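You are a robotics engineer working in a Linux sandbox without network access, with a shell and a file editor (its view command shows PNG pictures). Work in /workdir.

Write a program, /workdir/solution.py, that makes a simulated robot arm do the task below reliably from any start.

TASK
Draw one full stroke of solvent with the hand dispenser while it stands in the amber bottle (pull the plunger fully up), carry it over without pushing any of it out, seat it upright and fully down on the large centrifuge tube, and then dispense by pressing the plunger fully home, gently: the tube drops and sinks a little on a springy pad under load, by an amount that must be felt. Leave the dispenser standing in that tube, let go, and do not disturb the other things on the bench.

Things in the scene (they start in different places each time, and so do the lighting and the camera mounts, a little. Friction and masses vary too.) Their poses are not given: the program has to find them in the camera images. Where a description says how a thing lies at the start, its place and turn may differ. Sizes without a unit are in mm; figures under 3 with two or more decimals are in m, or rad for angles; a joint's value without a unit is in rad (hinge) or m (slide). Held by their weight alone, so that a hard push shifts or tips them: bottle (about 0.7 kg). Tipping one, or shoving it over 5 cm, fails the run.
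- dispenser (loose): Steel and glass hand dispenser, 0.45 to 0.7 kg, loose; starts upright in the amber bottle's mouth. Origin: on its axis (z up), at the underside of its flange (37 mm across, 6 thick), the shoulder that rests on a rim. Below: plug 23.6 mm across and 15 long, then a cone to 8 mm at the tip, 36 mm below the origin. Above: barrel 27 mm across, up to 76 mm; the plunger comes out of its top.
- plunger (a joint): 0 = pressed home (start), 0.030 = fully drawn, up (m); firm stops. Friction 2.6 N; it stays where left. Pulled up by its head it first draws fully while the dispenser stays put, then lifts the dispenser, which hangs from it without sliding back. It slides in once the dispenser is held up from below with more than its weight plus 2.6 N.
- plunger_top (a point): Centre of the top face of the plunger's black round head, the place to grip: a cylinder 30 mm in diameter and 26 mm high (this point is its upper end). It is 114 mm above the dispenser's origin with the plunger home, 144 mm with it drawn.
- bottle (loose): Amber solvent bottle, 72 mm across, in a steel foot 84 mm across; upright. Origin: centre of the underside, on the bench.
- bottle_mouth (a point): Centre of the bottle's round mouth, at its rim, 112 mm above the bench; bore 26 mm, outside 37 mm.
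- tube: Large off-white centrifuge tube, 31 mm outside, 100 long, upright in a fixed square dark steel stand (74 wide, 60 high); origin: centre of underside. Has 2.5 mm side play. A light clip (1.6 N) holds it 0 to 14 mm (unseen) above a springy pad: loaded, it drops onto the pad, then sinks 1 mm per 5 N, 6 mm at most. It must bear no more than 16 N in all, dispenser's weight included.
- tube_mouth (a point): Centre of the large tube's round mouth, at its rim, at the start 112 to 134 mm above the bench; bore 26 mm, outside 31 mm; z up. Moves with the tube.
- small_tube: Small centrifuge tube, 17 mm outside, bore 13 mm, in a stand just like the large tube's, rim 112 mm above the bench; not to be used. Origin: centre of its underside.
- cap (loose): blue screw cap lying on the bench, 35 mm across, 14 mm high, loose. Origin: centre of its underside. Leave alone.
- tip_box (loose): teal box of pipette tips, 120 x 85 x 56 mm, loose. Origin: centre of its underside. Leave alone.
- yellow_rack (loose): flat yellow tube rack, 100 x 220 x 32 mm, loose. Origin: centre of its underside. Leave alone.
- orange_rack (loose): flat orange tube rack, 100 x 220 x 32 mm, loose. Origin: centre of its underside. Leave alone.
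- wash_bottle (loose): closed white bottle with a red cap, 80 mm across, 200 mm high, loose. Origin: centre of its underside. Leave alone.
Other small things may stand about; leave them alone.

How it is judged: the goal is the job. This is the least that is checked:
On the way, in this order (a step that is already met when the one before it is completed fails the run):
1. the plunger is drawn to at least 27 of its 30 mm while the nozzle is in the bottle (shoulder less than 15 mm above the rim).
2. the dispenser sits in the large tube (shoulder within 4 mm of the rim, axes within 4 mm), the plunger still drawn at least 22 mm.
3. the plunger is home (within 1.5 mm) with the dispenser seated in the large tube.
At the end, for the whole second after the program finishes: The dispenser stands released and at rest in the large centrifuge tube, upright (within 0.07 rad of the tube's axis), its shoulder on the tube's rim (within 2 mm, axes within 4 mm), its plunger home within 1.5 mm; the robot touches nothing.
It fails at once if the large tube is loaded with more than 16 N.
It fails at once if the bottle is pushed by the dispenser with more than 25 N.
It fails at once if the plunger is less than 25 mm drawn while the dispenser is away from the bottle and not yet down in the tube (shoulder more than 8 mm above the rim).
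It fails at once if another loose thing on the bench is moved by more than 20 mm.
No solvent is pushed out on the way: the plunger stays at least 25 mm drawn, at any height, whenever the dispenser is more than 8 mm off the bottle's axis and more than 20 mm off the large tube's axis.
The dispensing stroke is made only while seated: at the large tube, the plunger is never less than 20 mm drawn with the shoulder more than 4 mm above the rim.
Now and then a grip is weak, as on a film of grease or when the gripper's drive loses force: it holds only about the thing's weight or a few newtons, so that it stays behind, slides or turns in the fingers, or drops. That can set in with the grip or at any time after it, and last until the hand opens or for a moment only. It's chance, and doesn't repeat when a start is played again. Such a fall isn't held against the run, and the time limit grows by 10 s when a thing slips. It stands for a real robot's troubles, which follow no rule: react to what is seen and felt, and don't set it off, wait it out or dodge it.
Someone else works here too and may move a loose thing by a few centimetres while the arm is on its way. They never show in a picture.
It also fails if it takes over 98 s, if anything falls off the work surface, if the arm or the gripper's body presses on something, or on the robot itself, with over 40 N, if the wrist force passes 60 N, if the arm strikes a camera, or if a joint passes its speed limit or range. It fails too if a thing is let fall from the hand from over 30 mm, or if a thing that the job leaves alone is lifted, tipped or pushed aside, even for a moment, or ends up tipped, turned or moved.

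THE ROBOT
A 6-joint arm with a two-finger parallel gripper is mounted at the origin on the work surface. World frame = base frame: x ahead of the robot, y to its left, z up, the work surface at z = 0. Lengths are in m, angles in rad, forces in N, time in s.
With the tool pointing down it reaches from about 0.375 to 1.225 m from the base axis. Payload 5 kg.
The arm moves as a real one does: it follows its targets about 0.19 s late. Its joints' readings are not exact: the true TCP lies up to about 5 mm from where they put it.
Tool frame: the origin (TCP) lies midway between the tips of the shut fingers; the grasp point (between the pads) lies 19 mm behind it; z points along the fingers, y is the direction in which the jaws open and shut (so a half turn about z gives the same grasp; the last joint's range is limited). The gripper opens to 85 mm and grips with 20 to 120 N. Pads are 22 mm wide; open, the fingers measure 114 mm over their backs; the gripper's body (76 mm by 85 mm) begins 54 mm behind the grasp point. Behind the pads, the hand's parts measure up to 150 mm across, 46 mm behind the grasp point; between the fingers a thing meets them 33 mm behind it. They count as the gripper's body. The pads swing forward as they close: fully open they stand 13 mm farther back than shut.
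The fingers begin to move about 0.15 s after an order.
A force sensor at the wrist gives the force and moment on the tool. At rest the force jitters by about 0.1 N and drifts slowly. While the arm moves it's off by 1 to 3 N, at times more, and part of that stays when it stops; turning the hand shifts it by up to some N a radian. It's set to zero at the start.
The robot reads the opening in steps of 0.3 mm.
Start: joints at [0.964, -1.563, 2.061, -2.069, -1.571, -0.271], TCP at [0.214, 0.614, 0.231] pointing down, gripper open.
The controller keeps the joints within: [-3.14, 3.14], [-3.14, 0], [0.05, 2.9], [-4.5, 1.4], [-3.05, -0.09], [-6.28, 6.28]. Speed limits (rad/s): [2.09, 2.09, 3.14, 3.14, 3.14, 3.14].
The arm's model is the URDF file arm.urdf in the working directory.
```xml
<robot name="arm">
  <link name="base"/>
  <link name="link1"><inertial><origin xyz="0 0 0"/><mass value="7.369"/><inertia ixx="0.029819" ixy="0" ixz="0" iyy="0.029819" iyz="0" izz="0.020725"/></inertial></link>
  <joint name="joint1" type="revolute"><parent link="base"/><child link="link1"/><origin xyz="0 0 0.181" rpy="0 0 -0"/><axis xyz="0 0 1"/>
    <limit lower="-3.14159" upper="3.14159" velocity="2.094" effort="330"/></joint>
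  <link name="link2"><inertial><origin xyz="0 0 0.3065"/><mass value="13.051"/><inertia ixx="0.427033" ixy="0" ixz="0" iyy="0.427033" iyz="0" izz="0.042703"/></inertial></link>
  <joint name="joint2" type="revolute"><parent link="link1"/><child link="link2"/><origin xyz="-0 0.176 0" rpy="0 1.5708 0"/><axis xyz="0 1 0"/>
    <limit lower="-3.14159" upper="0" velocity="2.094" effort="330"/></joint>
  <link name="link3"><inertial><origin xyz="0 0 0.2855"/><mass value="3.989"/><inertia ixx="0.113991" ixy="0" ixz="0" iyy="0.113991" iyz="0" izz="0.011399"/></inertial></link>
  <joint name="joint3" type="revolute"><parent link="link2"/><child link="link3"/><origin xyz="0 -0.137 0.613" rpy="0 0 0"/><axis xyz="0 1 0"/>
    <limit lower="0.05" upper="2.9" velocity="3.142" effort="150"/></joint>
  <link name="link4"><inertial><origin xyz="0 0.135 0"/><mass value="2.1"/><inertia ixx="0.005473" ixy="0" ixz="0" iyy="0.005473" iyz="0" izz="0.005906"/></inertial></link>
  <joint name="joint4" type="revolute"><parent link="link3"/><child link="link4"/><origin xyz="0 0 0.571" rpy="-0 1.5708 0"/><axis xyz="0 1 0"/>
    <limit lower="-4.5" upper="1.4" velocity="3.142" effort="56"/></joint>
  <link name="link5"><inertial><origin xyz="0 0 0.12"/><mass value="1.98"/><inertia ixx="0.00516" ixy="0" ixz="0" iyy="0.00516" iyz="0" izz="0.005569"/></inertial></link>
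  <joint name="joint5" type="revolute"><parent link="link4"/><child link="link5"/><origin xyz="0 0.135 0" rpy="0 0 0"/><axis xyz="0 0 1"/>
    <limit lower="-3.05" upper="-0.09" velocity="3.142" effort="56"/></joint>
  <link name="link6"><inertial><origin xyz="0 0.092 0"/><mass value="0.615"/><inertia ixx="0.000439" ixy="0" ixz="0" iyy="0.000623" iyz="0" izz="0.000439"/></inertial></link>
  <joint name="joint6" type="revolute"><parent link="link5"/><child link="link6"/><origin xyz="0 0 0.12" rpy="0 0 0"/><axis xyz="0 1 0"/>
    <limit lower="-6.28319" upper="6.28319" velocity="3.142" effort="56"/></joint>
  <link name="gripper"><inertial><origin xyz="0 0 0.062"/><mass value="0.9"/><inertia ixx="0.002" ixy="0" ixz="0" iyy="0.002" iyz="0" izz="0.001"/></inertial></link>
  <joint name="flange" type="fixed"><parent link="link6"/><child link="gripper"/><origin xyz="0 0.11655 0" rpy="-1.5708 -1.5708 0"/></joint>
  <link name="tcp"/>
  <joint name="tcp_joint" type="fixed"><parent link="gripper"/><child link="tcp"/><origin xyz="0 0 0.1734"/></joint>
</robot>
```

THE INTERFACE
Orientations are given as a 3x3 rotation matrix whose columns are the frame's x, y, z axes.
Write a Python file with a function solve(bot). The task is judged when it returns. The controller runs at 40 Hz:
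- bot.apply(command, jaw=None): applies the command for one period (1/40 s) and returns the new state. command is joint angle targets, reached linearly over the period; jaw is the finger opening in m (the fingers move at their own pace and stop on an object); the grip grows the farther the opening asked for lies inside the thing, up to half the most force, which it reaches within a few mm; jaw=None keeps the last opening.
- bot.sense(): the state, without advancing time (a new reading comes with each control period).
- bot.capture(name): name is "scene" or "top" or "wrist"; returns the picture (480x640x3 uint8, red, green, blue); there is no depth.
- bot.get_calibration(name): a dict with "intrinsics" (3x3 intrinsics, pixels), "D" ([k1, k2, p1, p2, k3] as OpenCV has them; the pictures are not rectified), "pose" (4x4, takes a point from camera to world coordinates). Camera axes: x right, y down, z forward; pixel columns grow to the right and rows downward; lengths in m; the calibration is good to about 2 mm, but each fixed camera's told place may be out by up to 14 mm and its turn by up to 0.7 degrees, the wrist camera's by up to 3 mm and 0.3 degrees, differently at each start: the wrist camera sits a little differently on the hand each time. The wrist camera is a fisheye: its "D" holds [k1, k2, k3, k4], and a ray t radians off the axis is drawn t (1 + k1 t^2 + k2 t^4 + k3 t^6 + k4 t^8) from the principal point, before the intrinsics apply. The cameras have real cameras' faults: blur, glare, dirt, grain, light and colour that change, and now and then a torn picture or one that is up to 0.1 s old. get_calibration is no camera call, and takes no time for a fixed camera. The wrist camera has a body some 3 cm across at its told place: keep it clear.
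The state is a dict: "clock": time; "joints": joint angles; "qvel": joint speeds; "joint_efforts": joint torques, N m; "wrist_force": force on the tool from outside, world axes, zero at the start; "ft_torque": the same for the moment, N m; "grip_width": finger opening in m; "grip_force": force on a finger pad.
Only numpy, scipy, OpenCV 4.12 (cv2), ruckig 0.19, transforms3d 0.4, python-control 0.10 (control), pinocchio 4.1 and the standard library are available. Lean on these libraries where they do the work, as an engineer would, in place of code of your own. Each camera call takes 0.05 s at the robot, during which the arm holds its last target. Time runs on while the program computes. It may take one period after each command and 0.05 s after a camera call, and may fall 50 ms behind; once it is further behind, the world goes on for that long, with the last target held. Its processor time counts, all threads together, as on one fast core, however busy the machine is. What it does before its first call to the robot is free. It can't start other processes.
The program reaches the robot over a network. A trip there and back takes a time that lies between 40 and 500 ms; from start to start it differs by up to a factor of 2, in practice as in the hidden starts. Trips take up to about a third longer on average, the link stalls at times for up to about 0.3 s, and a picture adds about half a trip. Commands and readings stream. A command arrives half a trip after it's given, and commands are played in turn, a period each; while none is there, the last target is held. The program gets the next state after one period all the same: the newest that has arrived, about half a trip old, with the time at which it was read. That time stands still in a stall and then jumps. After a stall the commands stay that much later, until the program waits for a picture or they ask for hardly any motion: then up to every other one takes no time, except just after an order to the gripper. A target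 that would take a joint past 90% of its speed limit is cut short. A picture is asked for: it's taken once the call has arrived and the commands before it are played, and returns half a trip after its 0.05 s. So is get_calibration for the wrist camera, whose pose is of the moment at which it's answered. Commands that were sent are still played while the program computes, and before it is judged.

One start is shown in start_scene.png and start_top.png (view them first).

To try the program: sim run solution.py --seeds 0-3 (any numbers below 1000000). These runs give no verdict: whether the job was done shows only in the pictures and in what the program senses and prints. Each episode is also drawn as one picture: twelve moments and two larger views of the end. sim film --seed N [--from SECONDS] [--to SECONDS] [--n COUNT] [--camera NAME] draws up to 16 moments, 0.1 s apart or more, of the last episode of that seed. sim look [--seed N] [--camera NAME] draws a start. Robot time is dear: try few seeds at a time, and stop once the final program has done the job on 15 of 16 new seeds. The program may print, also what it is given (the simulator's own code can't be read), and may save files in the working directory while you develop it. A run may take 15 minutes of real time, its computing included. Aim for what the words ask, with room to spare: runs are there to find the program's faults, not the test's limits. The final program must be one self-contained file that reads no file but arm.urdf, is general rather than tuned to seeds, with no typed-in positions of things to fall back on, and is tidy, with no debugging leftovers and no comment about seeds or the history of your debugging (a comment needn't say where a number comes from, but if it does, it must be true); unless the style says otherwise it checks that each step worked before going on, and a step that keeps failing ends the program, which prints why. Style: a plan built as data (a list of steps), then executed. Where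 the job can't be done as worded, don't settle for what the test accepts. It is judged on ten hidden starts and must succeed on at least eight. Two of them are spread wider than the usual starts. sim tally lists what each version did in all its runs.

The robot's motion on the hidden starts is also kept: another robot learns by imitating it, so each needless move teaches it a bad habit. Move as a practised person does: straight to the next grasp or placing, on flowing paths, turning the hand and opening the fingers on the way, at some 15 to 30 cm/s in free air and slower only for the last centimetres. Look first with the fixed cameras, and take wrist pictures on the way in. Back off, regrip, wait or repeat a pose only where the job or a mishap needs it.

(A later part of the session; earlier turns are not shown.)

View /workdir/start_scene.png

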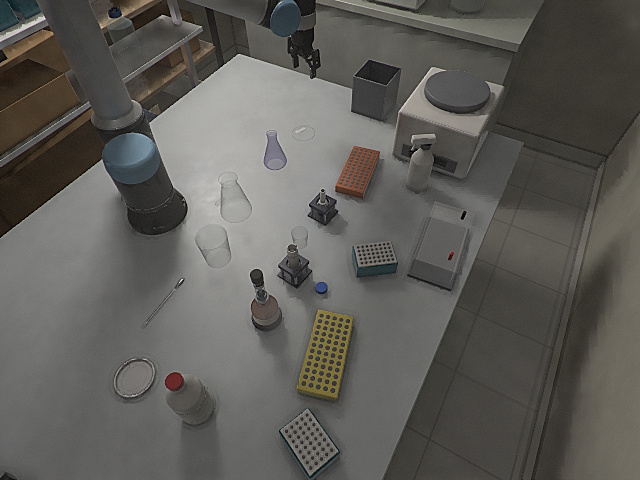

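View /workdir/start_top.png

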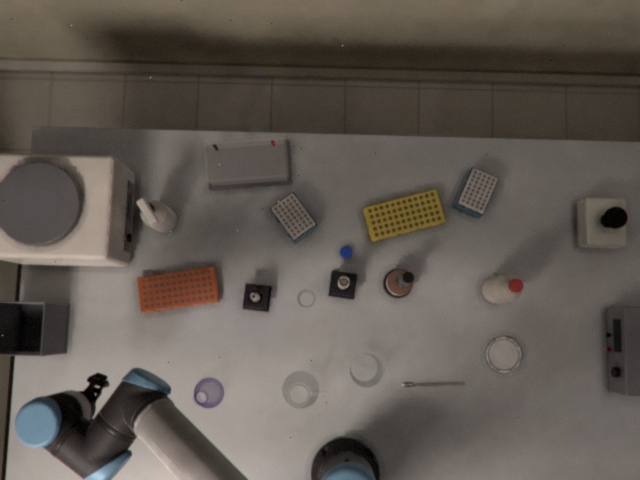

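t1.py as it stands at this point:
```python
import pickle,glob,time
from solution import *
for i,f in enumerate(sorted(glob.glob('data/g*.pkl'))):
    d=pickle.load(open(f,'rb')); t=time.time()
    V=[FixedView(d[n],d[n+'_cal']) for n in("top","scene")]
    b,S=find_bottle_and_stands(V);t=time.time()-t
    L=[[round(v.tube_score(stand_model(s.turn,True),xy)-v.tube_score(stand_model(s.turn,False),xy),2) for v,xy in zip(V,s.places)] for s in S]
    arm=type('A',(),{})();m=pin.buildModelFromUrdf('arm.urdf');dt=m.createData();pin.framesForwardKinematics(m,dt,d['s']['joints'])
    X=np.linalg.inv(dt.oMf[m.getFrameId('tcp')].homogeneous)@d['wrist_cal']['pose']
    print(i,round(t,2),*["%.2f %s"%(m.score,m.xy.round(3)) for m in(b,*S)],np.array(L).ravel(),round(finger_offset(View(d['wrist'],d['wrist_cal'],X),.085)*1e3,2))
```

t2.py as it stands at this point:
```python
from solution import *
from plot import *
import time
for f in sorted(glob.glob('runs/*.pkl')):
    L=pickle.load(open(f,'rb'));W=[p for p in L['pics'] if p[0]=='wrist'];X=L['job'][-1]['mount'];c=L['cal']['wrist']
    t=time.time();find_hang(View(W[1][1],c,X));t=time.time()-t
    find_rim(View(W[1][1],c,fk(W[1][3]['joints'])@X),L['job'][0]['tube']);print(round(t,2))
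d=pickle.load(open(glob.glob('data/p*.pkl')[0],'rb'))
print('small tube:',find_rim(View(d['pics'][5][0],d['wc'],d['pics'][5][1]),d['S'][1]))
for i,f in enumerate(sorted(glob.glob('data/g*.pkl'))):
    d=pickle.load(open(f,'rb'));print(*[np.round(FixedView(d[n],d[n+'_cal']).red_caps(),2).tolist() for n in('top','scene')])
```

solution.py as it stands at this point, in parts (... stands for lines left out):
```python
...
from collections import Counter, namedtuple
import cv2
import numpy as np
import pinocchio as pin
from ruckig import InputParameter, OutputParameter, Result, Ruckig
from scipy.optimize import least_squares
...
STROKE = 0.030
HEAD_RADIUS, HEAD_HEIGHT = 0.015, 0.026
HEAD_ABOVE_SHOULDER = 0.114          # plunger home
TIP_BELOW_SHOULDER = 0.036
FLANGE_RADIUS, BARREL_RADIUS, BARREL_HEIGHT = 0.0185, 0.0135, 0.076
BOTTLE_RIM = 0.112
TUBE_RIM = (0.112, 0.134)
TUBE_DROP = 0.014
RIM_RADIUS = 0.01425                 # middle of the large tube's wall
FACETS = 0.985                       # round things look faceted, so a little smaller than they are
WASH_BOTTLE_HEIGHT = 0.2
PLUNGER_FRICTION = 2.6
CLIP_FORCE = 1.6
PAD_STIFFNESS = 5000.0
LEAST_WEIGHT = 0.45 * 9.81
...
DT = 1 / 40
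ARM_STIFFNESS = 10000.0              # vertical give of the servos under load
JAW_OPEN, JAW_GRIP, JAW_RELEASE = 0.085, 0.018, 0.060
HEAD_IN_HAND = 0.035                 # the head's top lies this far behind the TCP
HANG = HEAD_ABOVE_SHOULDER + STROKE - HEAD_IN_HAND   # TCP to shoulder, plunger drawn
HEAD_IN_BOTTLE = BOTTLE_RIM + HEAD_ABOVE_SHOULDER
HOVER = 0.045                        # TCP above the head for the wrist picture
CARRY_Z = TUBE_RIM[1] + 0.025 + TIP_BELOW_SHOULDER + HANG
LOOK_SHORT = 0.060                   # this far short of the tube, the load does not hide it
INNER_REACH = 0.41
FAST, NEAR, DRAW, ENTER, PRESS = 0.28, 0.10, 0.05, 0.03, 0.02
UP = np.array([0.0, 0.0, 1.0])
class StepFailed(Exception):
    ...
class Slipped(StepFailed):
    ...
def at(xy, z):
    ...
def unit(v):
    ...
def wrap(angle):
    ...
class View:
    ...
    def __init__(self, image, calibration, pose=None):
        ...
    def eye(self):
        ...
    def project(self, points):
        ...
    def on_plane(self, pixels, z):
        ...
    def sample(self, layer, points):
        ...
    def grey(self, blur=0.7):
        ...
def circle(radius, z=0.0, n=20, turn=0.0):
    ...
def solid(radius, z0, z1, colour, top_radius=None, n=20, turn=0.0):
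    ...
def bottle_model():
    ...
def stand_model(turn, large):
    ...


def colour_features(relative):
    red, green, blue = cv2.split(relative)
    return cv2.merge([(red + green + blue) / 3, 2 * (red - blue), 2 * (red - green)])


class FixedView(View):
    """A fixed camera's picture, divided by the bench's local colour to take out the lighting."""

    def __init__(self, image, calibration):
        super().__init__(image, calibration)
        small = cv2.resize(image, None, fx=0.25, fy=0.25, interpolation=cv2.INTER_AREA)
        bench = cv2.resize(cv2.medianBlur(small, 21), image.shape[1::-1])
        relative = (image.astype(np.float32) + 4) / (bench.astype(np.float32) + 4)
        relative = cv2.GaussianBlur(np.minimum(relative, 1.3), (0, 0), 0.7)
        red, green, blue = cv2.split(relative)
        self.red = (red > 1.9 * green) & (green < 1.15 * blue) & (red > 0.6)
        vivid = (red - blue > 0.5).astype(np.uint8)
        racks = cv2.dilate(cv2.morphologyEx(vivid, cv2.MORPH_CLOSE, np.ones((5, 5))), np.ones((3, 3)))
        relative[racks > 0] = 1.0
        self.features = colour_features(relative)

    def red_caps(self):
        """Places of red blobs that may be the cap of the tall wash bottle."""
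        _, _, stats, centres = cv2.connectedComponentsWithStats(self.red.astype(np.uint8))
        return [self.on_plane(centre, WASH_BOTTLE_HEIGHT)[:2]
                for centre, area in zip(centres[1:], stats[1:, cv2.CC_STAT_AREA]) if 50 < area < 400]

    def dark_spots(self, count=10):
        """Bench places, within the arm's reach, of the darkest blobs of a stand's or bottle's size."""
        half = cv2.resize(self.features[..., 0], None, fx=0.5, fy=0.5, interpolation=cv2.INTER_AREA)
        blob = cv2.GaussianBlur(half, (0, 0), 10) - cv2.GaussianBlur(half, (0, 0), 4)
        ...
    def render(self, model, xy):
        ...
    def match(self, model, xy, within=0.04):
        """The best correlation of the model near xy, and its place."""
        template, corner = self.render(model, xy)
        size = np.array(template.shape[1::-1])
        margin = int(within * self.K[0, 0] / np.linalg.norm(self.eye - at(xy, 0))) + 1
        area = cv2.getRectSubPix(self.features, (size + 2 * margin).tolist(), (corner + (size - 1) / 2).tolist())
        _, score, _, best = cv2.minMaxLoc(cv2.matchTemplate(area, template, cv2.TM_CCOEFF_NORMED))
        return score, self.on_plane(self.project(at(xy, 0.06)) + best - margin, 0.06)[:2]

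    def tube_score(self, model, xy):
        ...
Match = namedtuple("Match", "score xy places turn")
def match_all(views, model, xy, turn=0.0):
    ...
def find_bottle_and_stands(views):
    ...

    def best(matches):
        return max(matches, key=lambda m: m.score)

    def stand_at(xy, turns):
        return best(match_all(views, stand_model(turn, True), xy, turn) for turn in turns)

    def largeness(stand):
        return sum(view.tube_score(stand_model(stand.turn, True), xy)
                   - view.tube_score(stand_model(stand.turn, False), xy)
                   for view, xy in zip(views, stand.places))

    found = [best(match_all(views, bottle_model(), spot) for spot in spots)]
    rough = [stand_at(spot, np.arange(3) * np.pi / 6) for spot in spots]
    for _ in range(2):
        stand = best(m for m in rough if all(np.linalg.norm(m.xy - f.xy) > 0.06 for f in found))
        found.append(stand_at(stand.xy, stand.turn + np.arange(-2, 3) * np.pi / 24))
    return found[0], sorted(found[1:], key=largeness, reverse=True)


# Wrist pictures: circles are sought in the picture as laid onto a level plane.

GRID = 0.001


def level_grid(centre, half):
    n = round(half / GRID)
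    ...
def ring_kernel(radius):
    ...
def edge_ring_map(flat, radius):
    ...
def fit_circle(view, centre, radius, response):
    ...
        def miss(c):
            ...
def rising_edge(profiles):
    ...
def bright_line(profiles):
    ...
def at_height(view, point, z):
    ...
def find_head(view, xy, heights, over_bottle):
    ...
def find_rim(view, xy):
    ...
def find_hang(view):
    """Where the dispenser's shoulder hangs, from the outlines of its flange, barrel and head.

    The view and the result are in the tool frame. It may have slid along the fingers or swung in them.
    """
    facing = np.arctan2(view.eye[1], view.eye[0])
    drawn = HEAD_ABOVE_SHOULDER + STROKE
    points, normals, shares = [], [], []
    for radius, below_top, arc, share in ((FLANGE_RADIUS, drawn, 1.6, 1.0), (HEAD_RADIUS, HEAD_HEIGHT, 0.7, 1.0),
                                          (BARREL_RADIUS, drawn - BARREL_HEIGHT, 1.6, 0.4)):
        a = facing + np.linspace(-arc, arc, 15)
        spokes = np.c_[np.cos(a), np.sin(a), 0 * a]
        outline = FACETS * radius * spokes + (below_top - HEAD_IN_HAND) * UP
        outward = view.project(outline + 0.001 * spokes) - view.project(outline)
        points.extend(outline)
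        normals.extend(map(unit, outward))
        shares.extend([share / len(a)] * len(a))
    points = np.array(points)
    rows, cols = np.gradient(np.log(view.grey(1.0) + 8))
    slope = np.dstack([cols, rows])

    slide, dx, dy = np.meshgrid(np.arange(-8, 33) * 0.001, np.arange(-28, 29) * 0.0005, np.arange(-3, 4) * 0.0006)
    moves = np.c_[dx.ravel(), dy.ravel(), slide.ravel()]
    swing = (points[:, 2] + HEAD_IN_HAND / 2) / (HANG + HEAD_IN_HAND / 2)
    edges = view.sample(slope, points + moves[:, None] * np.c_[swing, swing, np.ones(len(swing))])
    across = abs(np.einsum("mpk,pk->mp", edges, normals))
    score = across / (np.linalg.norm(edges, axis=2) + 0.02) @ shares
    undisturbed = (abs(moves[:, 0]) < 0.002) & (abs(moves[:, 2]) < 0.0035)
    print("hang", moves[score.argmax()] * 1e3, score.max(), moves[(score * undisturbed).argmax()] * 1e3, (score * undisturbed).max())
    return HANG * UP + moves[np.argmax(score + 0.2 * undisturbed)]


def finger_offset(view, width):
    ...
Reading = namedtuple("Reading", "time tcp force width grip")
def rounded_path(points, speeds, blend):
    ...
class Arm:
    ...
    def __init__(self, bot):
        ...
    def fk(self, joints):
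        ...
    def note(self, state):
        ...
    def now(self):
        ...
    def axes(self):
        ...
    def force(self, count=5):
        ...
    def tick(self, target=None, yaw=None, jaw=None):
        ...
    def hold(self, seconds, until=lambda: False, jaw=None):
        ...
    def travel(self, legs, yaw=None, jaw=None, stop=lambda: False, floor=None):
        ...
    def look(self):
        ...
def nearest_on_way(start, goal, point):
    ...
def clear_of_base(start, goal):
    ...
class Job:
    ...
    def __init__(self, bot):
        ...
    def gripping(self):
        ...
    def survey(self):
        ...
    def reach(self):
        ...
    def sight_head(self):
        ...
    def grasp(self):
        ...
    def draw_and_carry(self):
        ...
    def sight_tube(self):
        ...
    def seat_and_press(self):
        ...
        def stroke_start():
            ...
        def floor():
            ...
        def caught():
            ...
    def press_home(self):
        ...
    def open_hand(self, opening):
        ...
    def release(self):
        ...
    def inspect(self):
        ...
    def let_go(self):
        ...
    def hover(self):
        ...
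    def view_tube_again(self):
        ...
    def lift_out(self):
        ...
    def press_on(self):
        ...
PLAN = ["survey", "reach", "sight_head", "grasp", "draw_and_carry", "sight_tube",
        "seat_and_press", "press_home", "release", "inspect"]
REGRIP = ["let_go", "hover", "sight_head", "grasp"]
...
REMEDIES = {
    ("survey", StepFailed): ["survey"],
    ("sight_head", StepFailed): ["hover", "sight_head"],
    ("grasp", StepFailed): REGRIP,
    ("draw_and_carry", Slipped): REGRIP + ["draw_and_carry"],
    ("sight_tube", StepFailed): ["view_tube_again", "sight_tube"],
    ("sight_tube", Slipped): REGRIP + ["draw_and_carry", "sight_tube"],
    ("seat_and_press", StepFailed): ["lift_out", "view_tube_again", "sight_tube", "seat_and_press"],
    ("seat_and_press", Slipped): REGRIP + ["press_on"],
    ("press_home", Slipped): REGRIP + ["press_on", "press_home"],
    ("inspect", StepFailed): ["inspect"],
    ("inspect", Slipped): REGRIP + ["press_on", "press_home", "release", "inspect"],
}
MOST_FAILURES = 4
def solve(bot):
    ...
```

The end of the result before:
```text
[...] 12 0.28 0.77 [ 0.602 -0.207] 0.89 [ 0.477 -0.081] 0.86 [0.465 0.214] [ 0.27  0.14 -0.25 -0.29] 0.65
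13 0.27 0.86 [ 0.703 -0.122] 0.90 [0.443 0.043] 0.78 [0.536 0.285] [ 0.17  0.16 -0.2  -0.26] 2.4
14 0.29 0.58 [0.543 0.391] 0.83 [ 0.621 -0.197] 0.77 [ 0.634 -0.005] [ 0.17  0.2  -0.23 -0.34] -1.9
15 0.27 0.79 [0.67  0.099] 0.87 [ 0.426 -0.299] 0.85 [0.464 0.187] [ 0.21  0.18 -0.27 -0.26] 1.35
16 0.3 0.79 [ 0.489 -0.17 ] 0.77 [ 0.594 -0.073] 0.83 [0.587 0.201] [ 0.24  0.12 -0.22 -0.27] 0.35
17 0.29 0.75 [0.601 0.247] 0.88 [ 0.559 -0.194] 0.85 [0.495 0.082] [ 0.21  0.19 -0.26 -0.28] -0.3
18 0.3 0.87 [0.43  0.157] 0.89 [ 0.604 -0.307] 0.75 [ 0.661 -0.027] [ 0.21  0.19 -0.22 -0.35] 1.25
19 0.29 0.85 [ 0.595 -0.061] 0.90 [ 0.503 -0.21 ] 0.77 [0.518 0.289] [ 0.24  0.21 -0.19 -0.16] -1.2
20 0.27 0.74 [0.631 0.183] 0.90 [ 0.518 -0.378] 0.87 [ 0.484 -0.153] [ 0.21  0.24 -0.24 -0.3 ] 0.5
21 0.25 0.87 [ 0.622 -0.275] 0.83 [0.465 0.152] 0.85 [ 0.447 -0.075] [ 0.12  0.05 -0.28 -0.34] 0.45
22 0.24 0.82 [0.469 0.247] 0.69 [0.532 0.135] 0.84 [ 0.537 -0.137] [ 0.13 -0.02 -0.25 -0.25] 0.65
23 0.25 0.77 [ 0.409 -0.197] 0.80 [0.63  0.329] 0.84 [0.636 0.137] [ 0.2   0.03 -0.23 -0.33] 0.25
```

```bash
cd /workdir; cat > t3.py <<'E'
import pickle,glob
from solution import *
rows=[]
for i,f in enumerate(sorted(glob.glob('data/g*.pkl'))):
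    d=pickle.load(open(f,'rb'))
    V=[FixedView(d[n],d[n+'_cal']) for n in("top","scene")]
    b,S=find_bottle_and_stands(V)
    sp=np.vstack([v.dark_spots() for v in V])
    rb=max((match_all(V,bottle_model(),p) for p in sp),key=lambda m:m.score*(np.linalg.norm(m.xy-b.xy)>.06))
    rs=max((match_all(V,stand_model(t,True),p) for p in sp for t in np.arange(3)*np.pi/6),key=lambda m:m.score*all(np.linalg.norm(m.xy-o.xy)>.06 for o in(b,*S)))
    rank=[[int(np.argmin(np.linalg.norm(v.dark_spots()-o.xy,axis=1))) if np.linalg.norm(v.dark_spots()-o.xy,axis=1).min()<.05 else -1 for v in V] for o in(b,*S)]
    print(i,'bottle %.2f vs %.2f'%(b.score,rb.score),rb.xy.round(2),'stand %.2f vs %.2f'%(min(s.score for s in S),rs.score),rs.xy.round(2),rank,[round(v.match(bottle_model(),b.xy)[0],2) for v in V])
    if i in(5,7,14,20):
        r=[]
        for v,xy in zip(V,b.places):
            c=v.project(at(xy,.1));t,cor=v.render(bottle_model(),xy)
            r.append(cv2.getRectSubPix(v.image,(80,80),tuple(c))[...,::-1]);r.append(np.uint8(np.clip(cv2.getRectSubPix(v.features,(80,80),tuple(c))*128+[0,80,80],0,255)))
            r.append(np.uint8(np.clip(cv2.getRectSubPix(t,(80,80),tuple(c-cor))*128+[0,80,80],0,255)))
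        rows.append(np.hstack(r))
cv2.imwrite('pics/z.png',cv2.resize(np.vstack(rows),None,fx=3.5,fy=3.5))
E
python t3.py
```

View /workdir/pics/z.png

```text
0 bottle 0.89 vs 0.45 [0.6  0.22] stand 0.84 vs 0.62 [0.81 0.38] [[2, 2], [0, 1], [1, 0]] [0.9, 0.89]
1 bottle 0.85 vs 0.45 [0.5  0.32] stand 0.73 vs 0.60 [0.85 0.2 ] [[4, 4], [1, 0], [2, 1]] [0.84, 0.87]
2 bottle 0.78 vs 0.49 [ 0.61 -0.15] stand 0.77 vs 0.62 [0.86 0.21] [[3, 2], [2, 1], [1, 0]] [0.78, 0.79]
3 bottle 0.83 vs 0.49 [0.54 0.17] stand 0.85 vs 0.60 [0.85 0.19] [[3, 3], [1, 1], [0, 0]] [0.84, 0.86]
4 bottle 0.74 vs 0.47 [0.83 0.36] stand 0.69 vs 0.63 [0.78 0.64] [[3, 4], [0, 1], [1, 0]] [0.82, 0.66]
5 bottle 0.60 vs 0.51 [ 0.53 -0.13] stand 0.86 vs 0.58 [0.84 0.2 ] [[2, -1], [0, 0], [1, 1]] [0.63, 0.58]
6 bottle 0.88 vs 0.53 [0.44 0.27] stand 0.80 vs 0.62 [0.85 0.2 ] [[3, 3], [1, 1], [0, 0]] [0.89, 0.86]
7 bottle 0.62 vs 0.52 [0.52 0.18] stand 0.82 vs 0.64 [0.85 0.2 ] [[3, 5], [2, 0], [1, 1]] [0.67, 0.57]
8 bottle 0.75 vs 0.51 [ 0.59 -0.01] stand 0.82 vs 0.62 [0.86 0.19] [[2, -1], [3, 0], [0, 1]] [0.84, 0.57]
9 bottle 0.88 vs 0.47 [0.64 0.07] stand 0.79 vs 0.64 [0.83 0.38] [[3, 3], [1, 1], [0, 0]] [0.87, 0.88]
10 bottle 0.89 vs 0.50 [0.6 0. ] stand 0.79 vs 0.64 [0.85 0.21] [[2, 3], [1, 0], [0, 1]] [0.89, 0.9]
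11 bottle 0.83 vs 0.47 [ 0.66 -0.22] stand 0.82 vs 0.63 [0.83 0.2 ] [[1, -1], [4, 0], [0, 1]] [0.83, 0.85]
12 bottle 0.77 vs 0.49 [0.46 0.22] stand 0.86 vs 0.61 [0.78 0.64] [[2, 3], [1, 1], [0, 0]] [0.79, 0.78]
13 bottle 0.86 vs 0.46 [0.84 0.38] stand 0.78 vs 0.62 [0.84 0.37] [[3, 4], [2, 0], [0, 1]] [0.86, 0.87]
14 bottle 0.58 vs 0.49 [ 0.63 -0.01] stand 0.77 vs 0.65 [0.82 0.37] [[2, -1], [0, 1], [1, 0]] [0.63, 0.53]
15 bottle 0.79 vs 0.44 [0.46 0.19] stand 0.85 vs 0.57 [0.84 0.22] [[2, 3], [1, 1], [0, 0]] [0.76, 0.82]
16 bottle 0.79 vs 0.52 [0.67 0.06] stand 0.77 vs 0.59 [0.68 0.06] [[2, 2], [1, 1], [0, 0]] [0.84, 0.72]
17 bottle 0.75 vs 0.48 [0.5  0.08] stand 0.85 vs 0.58 [0.2 0.4] [[1, -1], [2, 1], [0, 0]] [0.84, 0.56]
18 bottle 0.87 vs 0.49 [ 0.66 -0.03] stand 0.75 vs 0.62 [0.83 0.37] [[3, 2], [2, 1], [1, 0]] [0.86, 0.88]
19 bottle 0.85 vs 0.52 [0.53 0.28] stand 0.77 vs 0.60 [0.84 0.39] [[3, 7], [2, 1], [0, 0]] [0.85, 0.86]
20 bottle 0.74 vs 0.47 [ 0.48 -0.16] stand 0.87 vs 0.61 [0.78 0.63] [[0, 2], [2, 1], [1, 0]] [0.82, 0.64]
21 bottle 0.87 vs 0.52 [ 0.45 -0.08] stand 0.83 vs 0.63 [0.21 0.4 ] [[3, 1], [1, 2], [2, 0]] [0.88, 0.87]
22 bottle 0.82 vs 0.53 [ 0.54 -0.14] stand 0.69 vs 0.62 [0.21 0.39] [[1, 5], [3, 1], [0, 0]] [0.85, 0.79]
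23 bottle 0.77 vs 0.47 [0.64 0.14] stand 0.80 vs 0.60 [0.21 0.39] [[-1, 2], [0, 0], [1, 1]] [0.5, 0.87]
```

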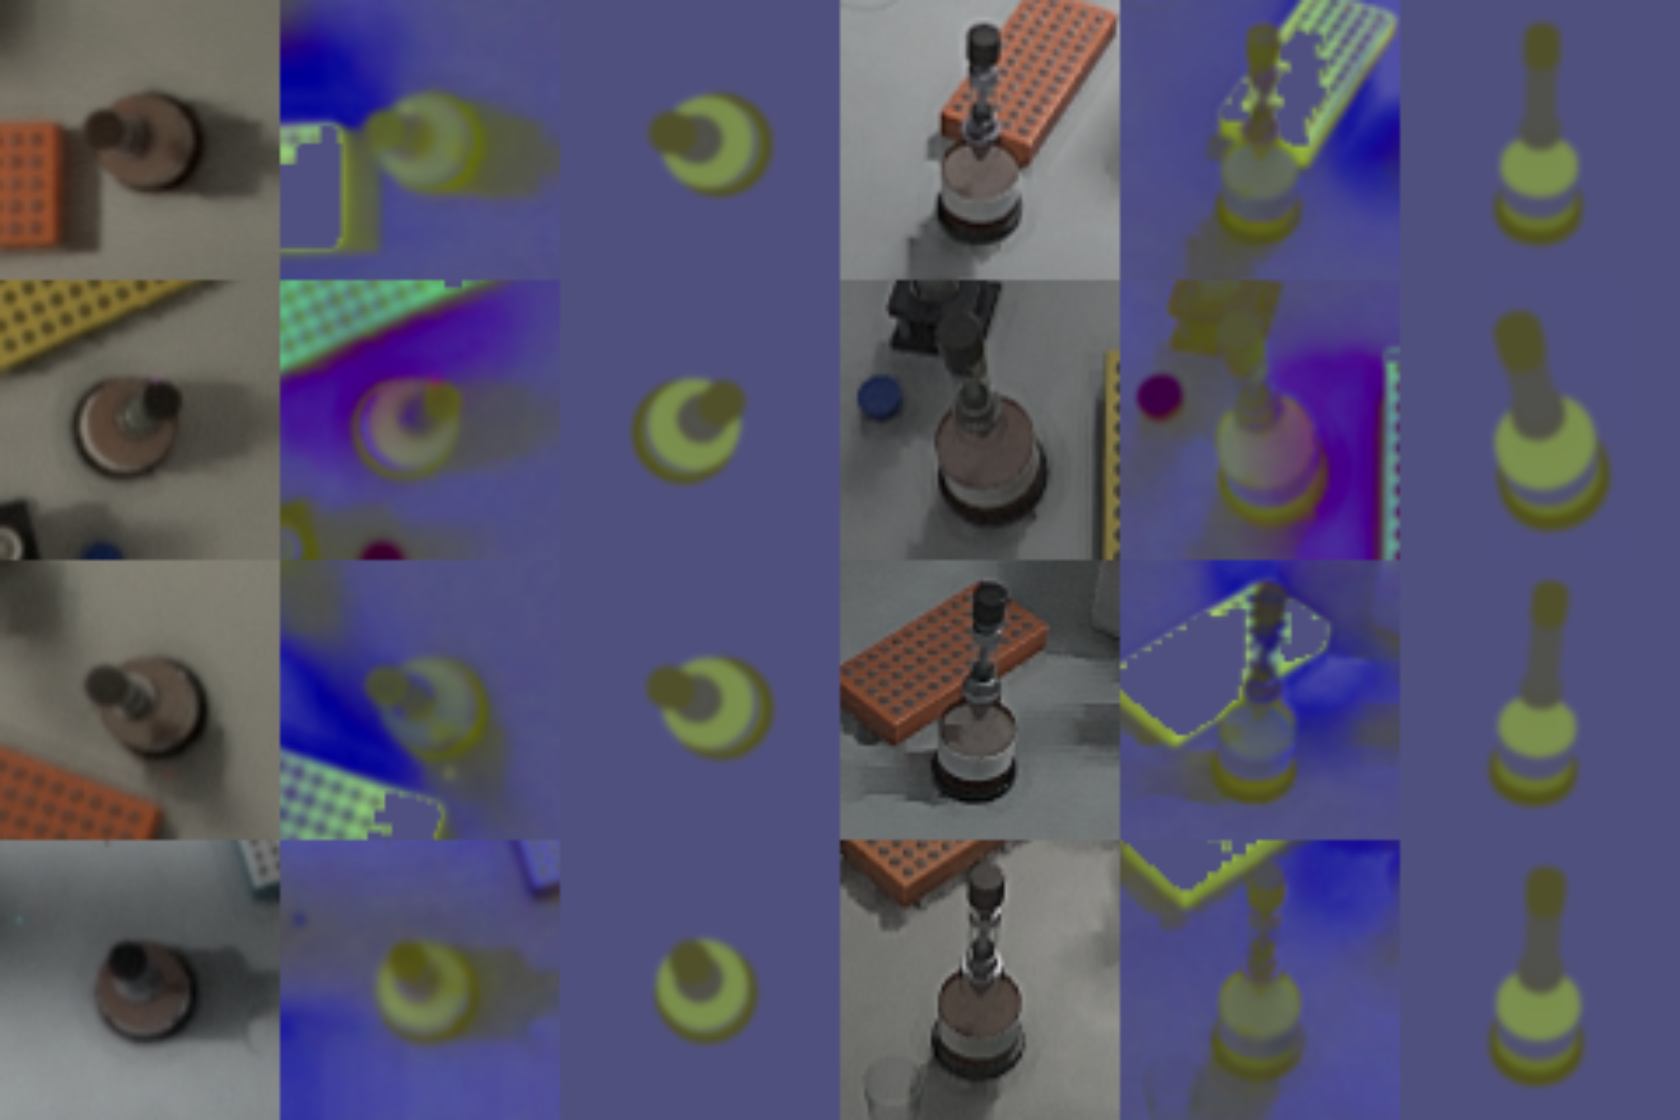

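```bash
cd /workdir; python - <<'E'
s=open('solution.py').read()
def rep(a,b):
    global s
    assert a in s,a
    s=s.replace(a,b)
a=s.index("class FixedView");b=s.index("    def red_caps")
s=s[:a]+'''class FixedView(View):
    """A fixed camera's picture relative to the bench's colour, with the vivid racks blanked out."""

    def __init__(self, image, calibration):
        super().__init__(image, calibration)
        colour = cv2.GaussianBlur(image.astype(np.float32), (0, 0), 0.7) + 4
        middle = colour[160:400:4, 160:480:4].reshape(-1, 3)
        colour /= np.median(middle / middle.mean(1, keepdims=True), axis=0)
        red, green, blue = cv2.split(colour)
        self.red = (red > 1.9 * green) & (green < 1.15 * blue)
        vivid = cv2.morphologyEx((red > 1.9 * blue).astype(np.uint8), cv2.MORPH_CLOSE, np.ones((5, 5)))
        racks = cv2.dilate(cv2.morphologyEx(vivid, cv2.MORPH_OPEN, np.ones((5, 5))), np.ones((5, 5)))
        small = np.clip((red + green + blue)[1::4, 1::4] / 3, 1, 255).astype(np.uint8)
        small = cv2.inpaint(small, racks[1::4, 1::4].copy(), 3, cv2.INPAINT_TELEA)
        bench = cv2.resize(cv2.medianBlur(small, 21).astype(np.float32), image.shape[1::-1])
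        relative = np.minimum(colour / np.maximum(bench, 1)[..., None], 1.3)
        relative[racks > 0] = 1.0
        self.features = colour_features(relative)

'''+s[b:]
rep("""        _, score, _, best = cv2.minMaxLoc(cv2.matchTemplate(area, template, cv2.TM_CCOEFF_NORMED))
        return score, self.on_plane(self.project(at(xy, 0.06)) + best - margin, 0.06)[:2]
""","""        col, row = cv2.minMaxLoc(cv2.matchTemplate(area, template, cv2.TM_CCOEFF_NORMED))[3]
        near = cv2.dilate((template[..., 0] < 0.9).astype(np.uint8), np.ones((5, 5))) > 0
        seen, wanted = area[row:row + size[1], col:col + size[0]][near], template[near]
        score = unit((seen - seen.mean(0)).ravel()) @ unit((wanted - wanted.mean(0)).ravel())
        return score, self.on_plane(self.project(at(xy, 0.06)) + (col - margin, row - margin), 0.06)[:2]
""")
rep("(abs(moves[:, 2]) < 0.0035)","(abs(moves[:, 2] + 0.001) < 0.0045)")
rep("    return HANG * UP + moves[np.argmax(score + 0.2 * undisturbed)]\n","""    if score.max() < score[undisturbed].max() + 0.25:
        return HANG * UP
    return HANG * UP + moves[score.argmax()]
""")
open('solution.py','w').write(s)
E
python t3.py; python t1.py | cut -c1-9,70-; python t2.py | tail -24 | tr '\n' ' '
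```

```text
0 bottle 0.87 vs 0.30 [0.6  0.23] stand 0.81 vs 0.58 [0.83 0.22] [[2, 2], [0, 1], [1, 0]] [np.float32(0.89), np.float32(0.85)]
1 bottle 0.83 vs 0.31 [0.47 0.43] stand 0.69 vs 0.55 [0.85 0.2 ] [[3, 3], [1, 0], [2, 1]] [np.float32(0.82), np.float32(0.83)]
2 bottle 0.81 vs 0.34 [0.67 0.33] stand 0.82 vs 0.59 [0.86 0.21] [[3, 2], [2, 1], [1, 0]] [np.float32(0.81), np.float32(0.82)]
3 bottle 0.80 vs 0.34 [0.54 0.17] stand 0.83 vs 0.56 [0.85 0.19] [[3, 3], [1, 1], [0, 0]] [np.float32(0.81), np.float32(0.83)]
4 bottle 0.81 vs 0.32 [0.52 0.35] stand 0.79 vs 0.60 [0.84 0.2 ] [[3, 4], [0, 0], [1, 1]] [np.float32(0.84), np.float32(0.82)]
5 bottle 0.60 vs 0.40 [ 0.54 -0.13] stand 0.83 vs 0.59 [0.84 0.2 ] [[2, 3], [0, 0], [1, 1]] [np.float32(0.7), np.float32(0.46)]
6 bottle 0.86 vs 0.38 [0.51 0.5 ] stand 0.83 vs 0.58 [0.85 0.2 ] [[3, 3], [1, 1], [0, 0]] [np.float32(0.88), np.float32(0.82)]
7 bottle 0.77 vs 0.38 [0.52 0.19] stand 0.80 vs 0.59 [0.85 0.2 ] [[3, 4], [2, 1], [1, 0]] [np.float32(0.83), np.float32(0.73)]
8 bottle 0.76 vs 0.37 [ 0.57 -0.6 ] stand 0.82 vs 0.57 [0.86 0.19] [[1, -1], [2, 0], [0, 1]] [np.float32(0.83), np.float32(0.69)]
9 bottle 0.86 vs 0.33 [0.76 0.01] stand 0.84 vs 0.57 [0.85 0.21] [[3, 4], [1, 1], [0, 0]] [np.float32(0.87), np.float32(0.85)]
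10 bottle 0.87 vs 0.46 [0.49 0.51] stand 0.75 vs 0.60 [0.85 0.21] [[2, 3], [1, 0], [0, 1]] [np.float32(0.86), np.float32(0.88)]
11 bottle 0.81 vs 0.40 [0.52 0.49] stand 0.80 vs 0.61 [0.83 0.2 ] [[1, -1], [2, 0], [0, 1]] [np.float32(0.84), np.float32(0.83)]
12 bottle 0.81 vs 0.36 [ 0.47 -0.08] stand 0.83 vs 0.55 [0.78 0.64] [[2, 3], [1, 1], [0, 0]] [np.float32(0.84), np.float32(0.79)]
13 bottle 0.85 vs 0.36 [0.53 0.59] stand 0.78 vs 0.57 [0.86 0.21] [[3, 4], [2, 1], [0, 0]] [np.float32(0.87), np.float32(0.85)]
14 bottle 0.68 vs 0.37 [ 0.63 -0.  ] stand 0.81 vs 0.63 [0.84 0.21] [[2, -1], [0, 1], [1, 0]] [np.float32(0.74), np.float32(0.64)]
15 bottle 0.79 vs 0.36 [0.6  0.25] stand 0.84 vs 0.53 [0.84 0.22] [[2, 3], [1, 1], [0, 0]] [np.float32(0.78), np.float32(0.82)]
16 bottle 0.81 vs 0.41 [0.67 0.06] stand 0.82 vs 0.55 [0.84 0.19] [[2, 2], [1, 1], [0, 0]] [np.float32(0.85), np.float32(0.78)]
17 bottle 0.74 vs 0.34 [0.49 0.08] stand 0.81 vs 0.54 [0.73 0.49] [[1, 2], [2, 1], [0, 0]] [np.float32(0.82), np.float32(0.61)]
18 bottle 0.86 vs 0.35 [ 0.66 -0.03] stand 0.79 vs 0.55 [0.83 0.37] [[3, 2], [2, 1], [1, 0]] [np.float32(0.87), np.float32(0.85)]
19 bottle 0.85 vs 0.37 [0.53 0.29] stand 0.80 vs 0.57 [0.84 0.39] [[3, 5], [2, 1], [0, 0]] [np.float32(0.85), np.float32(0.86)]
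20 bottle 0.74 vs 0.38 [0.49 0.35] stand 0.84 vs 0.57 [0.78 0.63] [[0, 2], [2, 1], [1, 0]] [np.float32(0.82), np.float32(0.69)]
21 bottle 0.86 vs 0.41 [0.47 0.35] stand 0.81 vs 0.57 [0.72 0.49] [[3, 1], [1, 2], [2, 0]] [np.float32(0.87), np.float32(0.85)]
22 bottle 0.76 vs 0.41 [ 0.54 -0.14] stand 0.68 vs 0.55 [0.6  0.65] [[1, 4], [3, 1], [0, 0]] [np.float32(0.81), np.float32(0.71)]
23 bottle 0.73 vs 0.38 [0.53 0.49] stand 0.79 vs 0.56 [0.21 0.39] [[-1, 2], [0, 0], [1, 1]] [np.float32(0.46), np.float32(0.82)]
0 0.34 0..27  0.22 -0.17 -0.27] -1.45
1 0.27 0..15  0.04 -0.19 -0.13] 1.05
2 0.3 0.828  0.13 -0.22 -0.24] 0.75
3 0.29 0. 0.19  0.22 -0.25 -0.33] 0.65
4 0.29 0..26  0.09 -0.26 -0.26] 1.15
5 0.29 0..16  0.16 -0.25 -0.24] 0.0
6 0.27 0..26  0.08 -0.31 -0.31] 1.15
7 0.25 0. 0.23  0.14 -0.25 -0.3 ] -0.8
8 0.32 0. 0.23  0.2  -0.26 -0.29] -1.2
9 0.28 0..21  0.16 -0.2  -0.27] 1.8
10 0.32 00.29  0.21 -0.24 -0.08] -2.05
11 0.32 00.2   0.29 -0.23 -0.33] 1.35
12 0.31 0[ 0.27  0.15 -0.25 -0.29] 0.65
13 0.29 00.17  0.16 -0.22 -0.26] 2.4
14 0.31 0[ 0.16  0.22 -0.24 -0.34] -1.9
15 0.28 00.21  0.2  -0.27 -0.26] 1.35
16 0.32 0[ 0.25  0.16 -0.21 -0.3 ] 0.35
17 0.3 0..23  0.19 -0.25 -0.28] -0.3
18 0.32 0[ 0.19  0.21 -0.22 -0.34] 1.25
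19 0.32 0[ 0.25  0.21 -0.19 -0.32] -1.2
20 0.29 0[ 0.21  0.25 -0.25 -0.31] 0.5
21 0.29 0[ 0.12  0.04 -0.28 -0.34] 0.45
22 0.24 00.13 -0.04 -0.25 -0.25] 0.65
23 0.25 00.19  0.06 -0.23 -0.31] 0.25
[[0.6, -0.45]] [[0.62, -0.48]] [[0.52, -0.45]] [[0.51, -0.46]] [[0.61, -0.44]] [[0.59, -0.44]] [[0.6, -0.46]] [[0.61, -0.44]] [[0.57, -0.45]] [[0.58, -0.46]] [] [[0.56, -0.45]] [[0.58, -0.44]] [[0.59, -0.42]] [[0.52, -0.46]] [[0.51, -0.45]] [[0.55, -0.47]] [[0.57, -0.46]] [[0.56, -0.49]] [[0.54, -0.49]] [[0.62, -0.45]] [[0.63, -0.44]] [[0.46, -0.39]] [[0.48, -0.4]] [[0.6, -0.47]] [[0.61, -0.49]] [[0.58, -0.41]] [[0.57, -0.42]] [[0.51, -0.42]] [[0.52, -0.43]] [[0.56, -0.37]] [[0.56, -0.37]] [[0.55, -0.43]] [] [[0.57, -0.46]] [[0.6, -0.47]] [[0.58, -0.44]] [[0.59, -0.45]] [[0.58, -0.41]] [[0.56, -0.43]] [[0.5, -0.51]] [[0.5, -0.5]] [[0.59, -0.43]] [] [[0.59, -0.42]] [[0.59, -0.4]] [[0.5, -0.41]] [[0.5, -0.4]]
```

```bash
cd /workdir; python - <<'E'
s=open('solution.py').read()
a=s.index("    def largeness(stand):");b=s.index("# Wrist pictures: circles")
s=s[:a]+'''    def tube_scores(stand):
        return [np.mean([view.tube_score(stand_model(stand.turn, large), xy) for view, xy in zip(views, stand.places)])
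                for large in (True, False)]

    found = [best(match_all(views, bottle_model(), spot) for spot in spots)]
    for rough in sorted((stand_at(spot, np.arange(3) * np.pi / 6) for spot in spots), key=lambda m: -m.score):
        if len(found) < 5 and all(np.linalg.norm(rough.xy - other.xy) > 0.06 for other in found):
            found.append(stand_at(rough.xy, rough.turn + np.arange(-2, 3) * np.pi / 24))
    stands = [(stand, *tube_scores(stand)) for stand in found[1:]]
    stands.sort(key=lambda s: -s[0].score - max(s[1:]))
    print(np.round([(s[0].score, *s[1:]) for s in stands], 2).tolist())
    return found[0], [stand for stand, _, _ in sorted(stands[:2], key=lambda s: s[2] - s[1])]


'''+s[b:]
open('solution.py','w').write(s)
E
python t1.py | grep '^\[\['
```

```text
[[0.81, 0.68, 0.9], [0.81, 0.83, 0.59], [0.64, 0.57, 0.42], [0.57, 0.43, 0.49]]
[[0.85, 0.8, 0.71], [0.69, 0.49, 0.65], [0.59, 0.45, 0.31], [0.5, 0.18, 0.16]]
[[0.83, 0.66, 0.89], [0.82, 0.79, 0.59], [0.63, 0.57, 0.43], [0.46, 0.44, 0.36]]
[[0.85, 0.84, 0.63], [0.83, 0.56, 0.85], [0.6, 0.49, 0.36], [0.57, 0.32, 0.41]]
[[0.83, 0.64, 0.9], [0.79, 0.81, 0.64], [0.65, 0.55, 0.39], [0.57, 0.44, 0.43]]
[[0.83, 0.64, 0.89], [0.85, 0.81, 0.65], [0.63, 0.55, 0.48], [0.52, 0.56, 0.46]]
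[[0.83, 0.46, 0.77], [0.83, 0.6, 0.43], [0.6, 0.5, 0.36], [0.55, 0.27, 0.51]]
[[0.86, 0.81, 0.63], [0.8, 0.5, 0.78], [0.63, 0.45, 0.34], [0.48, 0.27, 0.12]]
[[0.89, 0.88, 0.66], [0.82, 0.6, 0.87], [0.54, 0.56, 0.53], [0.61, 0.42, 0.32]]
[[0.84, 0.6, 0.84], [0.84, 0.82, 0.64], [0.61, 0.57, 0.43], [0.57, 0.42, 0.45]]
[[0.84, 0.79, 0.54], [0.75, 0.42, 0.58], [0.64, 0.45, 0.38], [0.53, 0.21, 0.45]]
[[0.86, 0.83, 0.58], [0.8, 0.58, 0.86], [0.64, 0.53, 0.41], [0.52, 0.28, 0.34]]
[[0.83, 0.66, 0.93], [0.88, 0.87, 0.66], [0.58, 0.44, 0.53], [0.59, 0.46, 0.39]]
[[0.9, 0.9, 0.73], [0.78, 0.66, 0.9], [0.61, 0.57, 0.43], [0.58, 0.43, 0.45]]
[[0.81, 0.61, 0.9], [0.85, 0.81, 0.62], [0.66, 0.59, 0.44], [0.62, 0.45, 0.51]]
[[0.84, 0.64, 0.9], [0.85, 0.88, 0.68], [0.58, 0.55, 0.53], [0.52, 0.47, 0.59]]
[[0.82, 0.67, 0.93], [0.85, 0.83, 0.62], [0.6, 0.58, 0.43], [0.5, 0.14, -0.07]]
[[0.89, 0.84, 0.63], [0.81, 0.42, 0.68], [0.53, 0.35, 0.53], [0.55, 0.4, 0.25]]
[[0.87, 0.85, 0.65], [0.79, 0.6, 0.88], [0.57, 0.42, 0.47], [0.51, 0.27, 0.48]]
[[0.88, 0.88, 0.66], [0.8, 0.57, 0.83], [0.57, 0.35, 0.16], [0.57, 0.34, 0.23]]
[[0.84, 0.63, 0.9], [0.88, 0.86, 0.62], [0.57, 0.45, 0.36], [0.49, 0.48, 0.43]]
[[0.83, 0.55, 0.86], [0.81, 0.72, 0.64], [0.6, 0.44, 0.2], [0.58, 0.32, 0.29]]
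[[0.82, 0.57, 0.82], [0.68, 0.59, 0.55], [0.58, 0.49, 0.39], [0.56, 0.47, 0.36]]
[[0.85, 0.77, 0.65], [0.79, 0.56, 0.83], [0.55, 0.26, 0.51], [0.55, 0.42, 0.38]]
```

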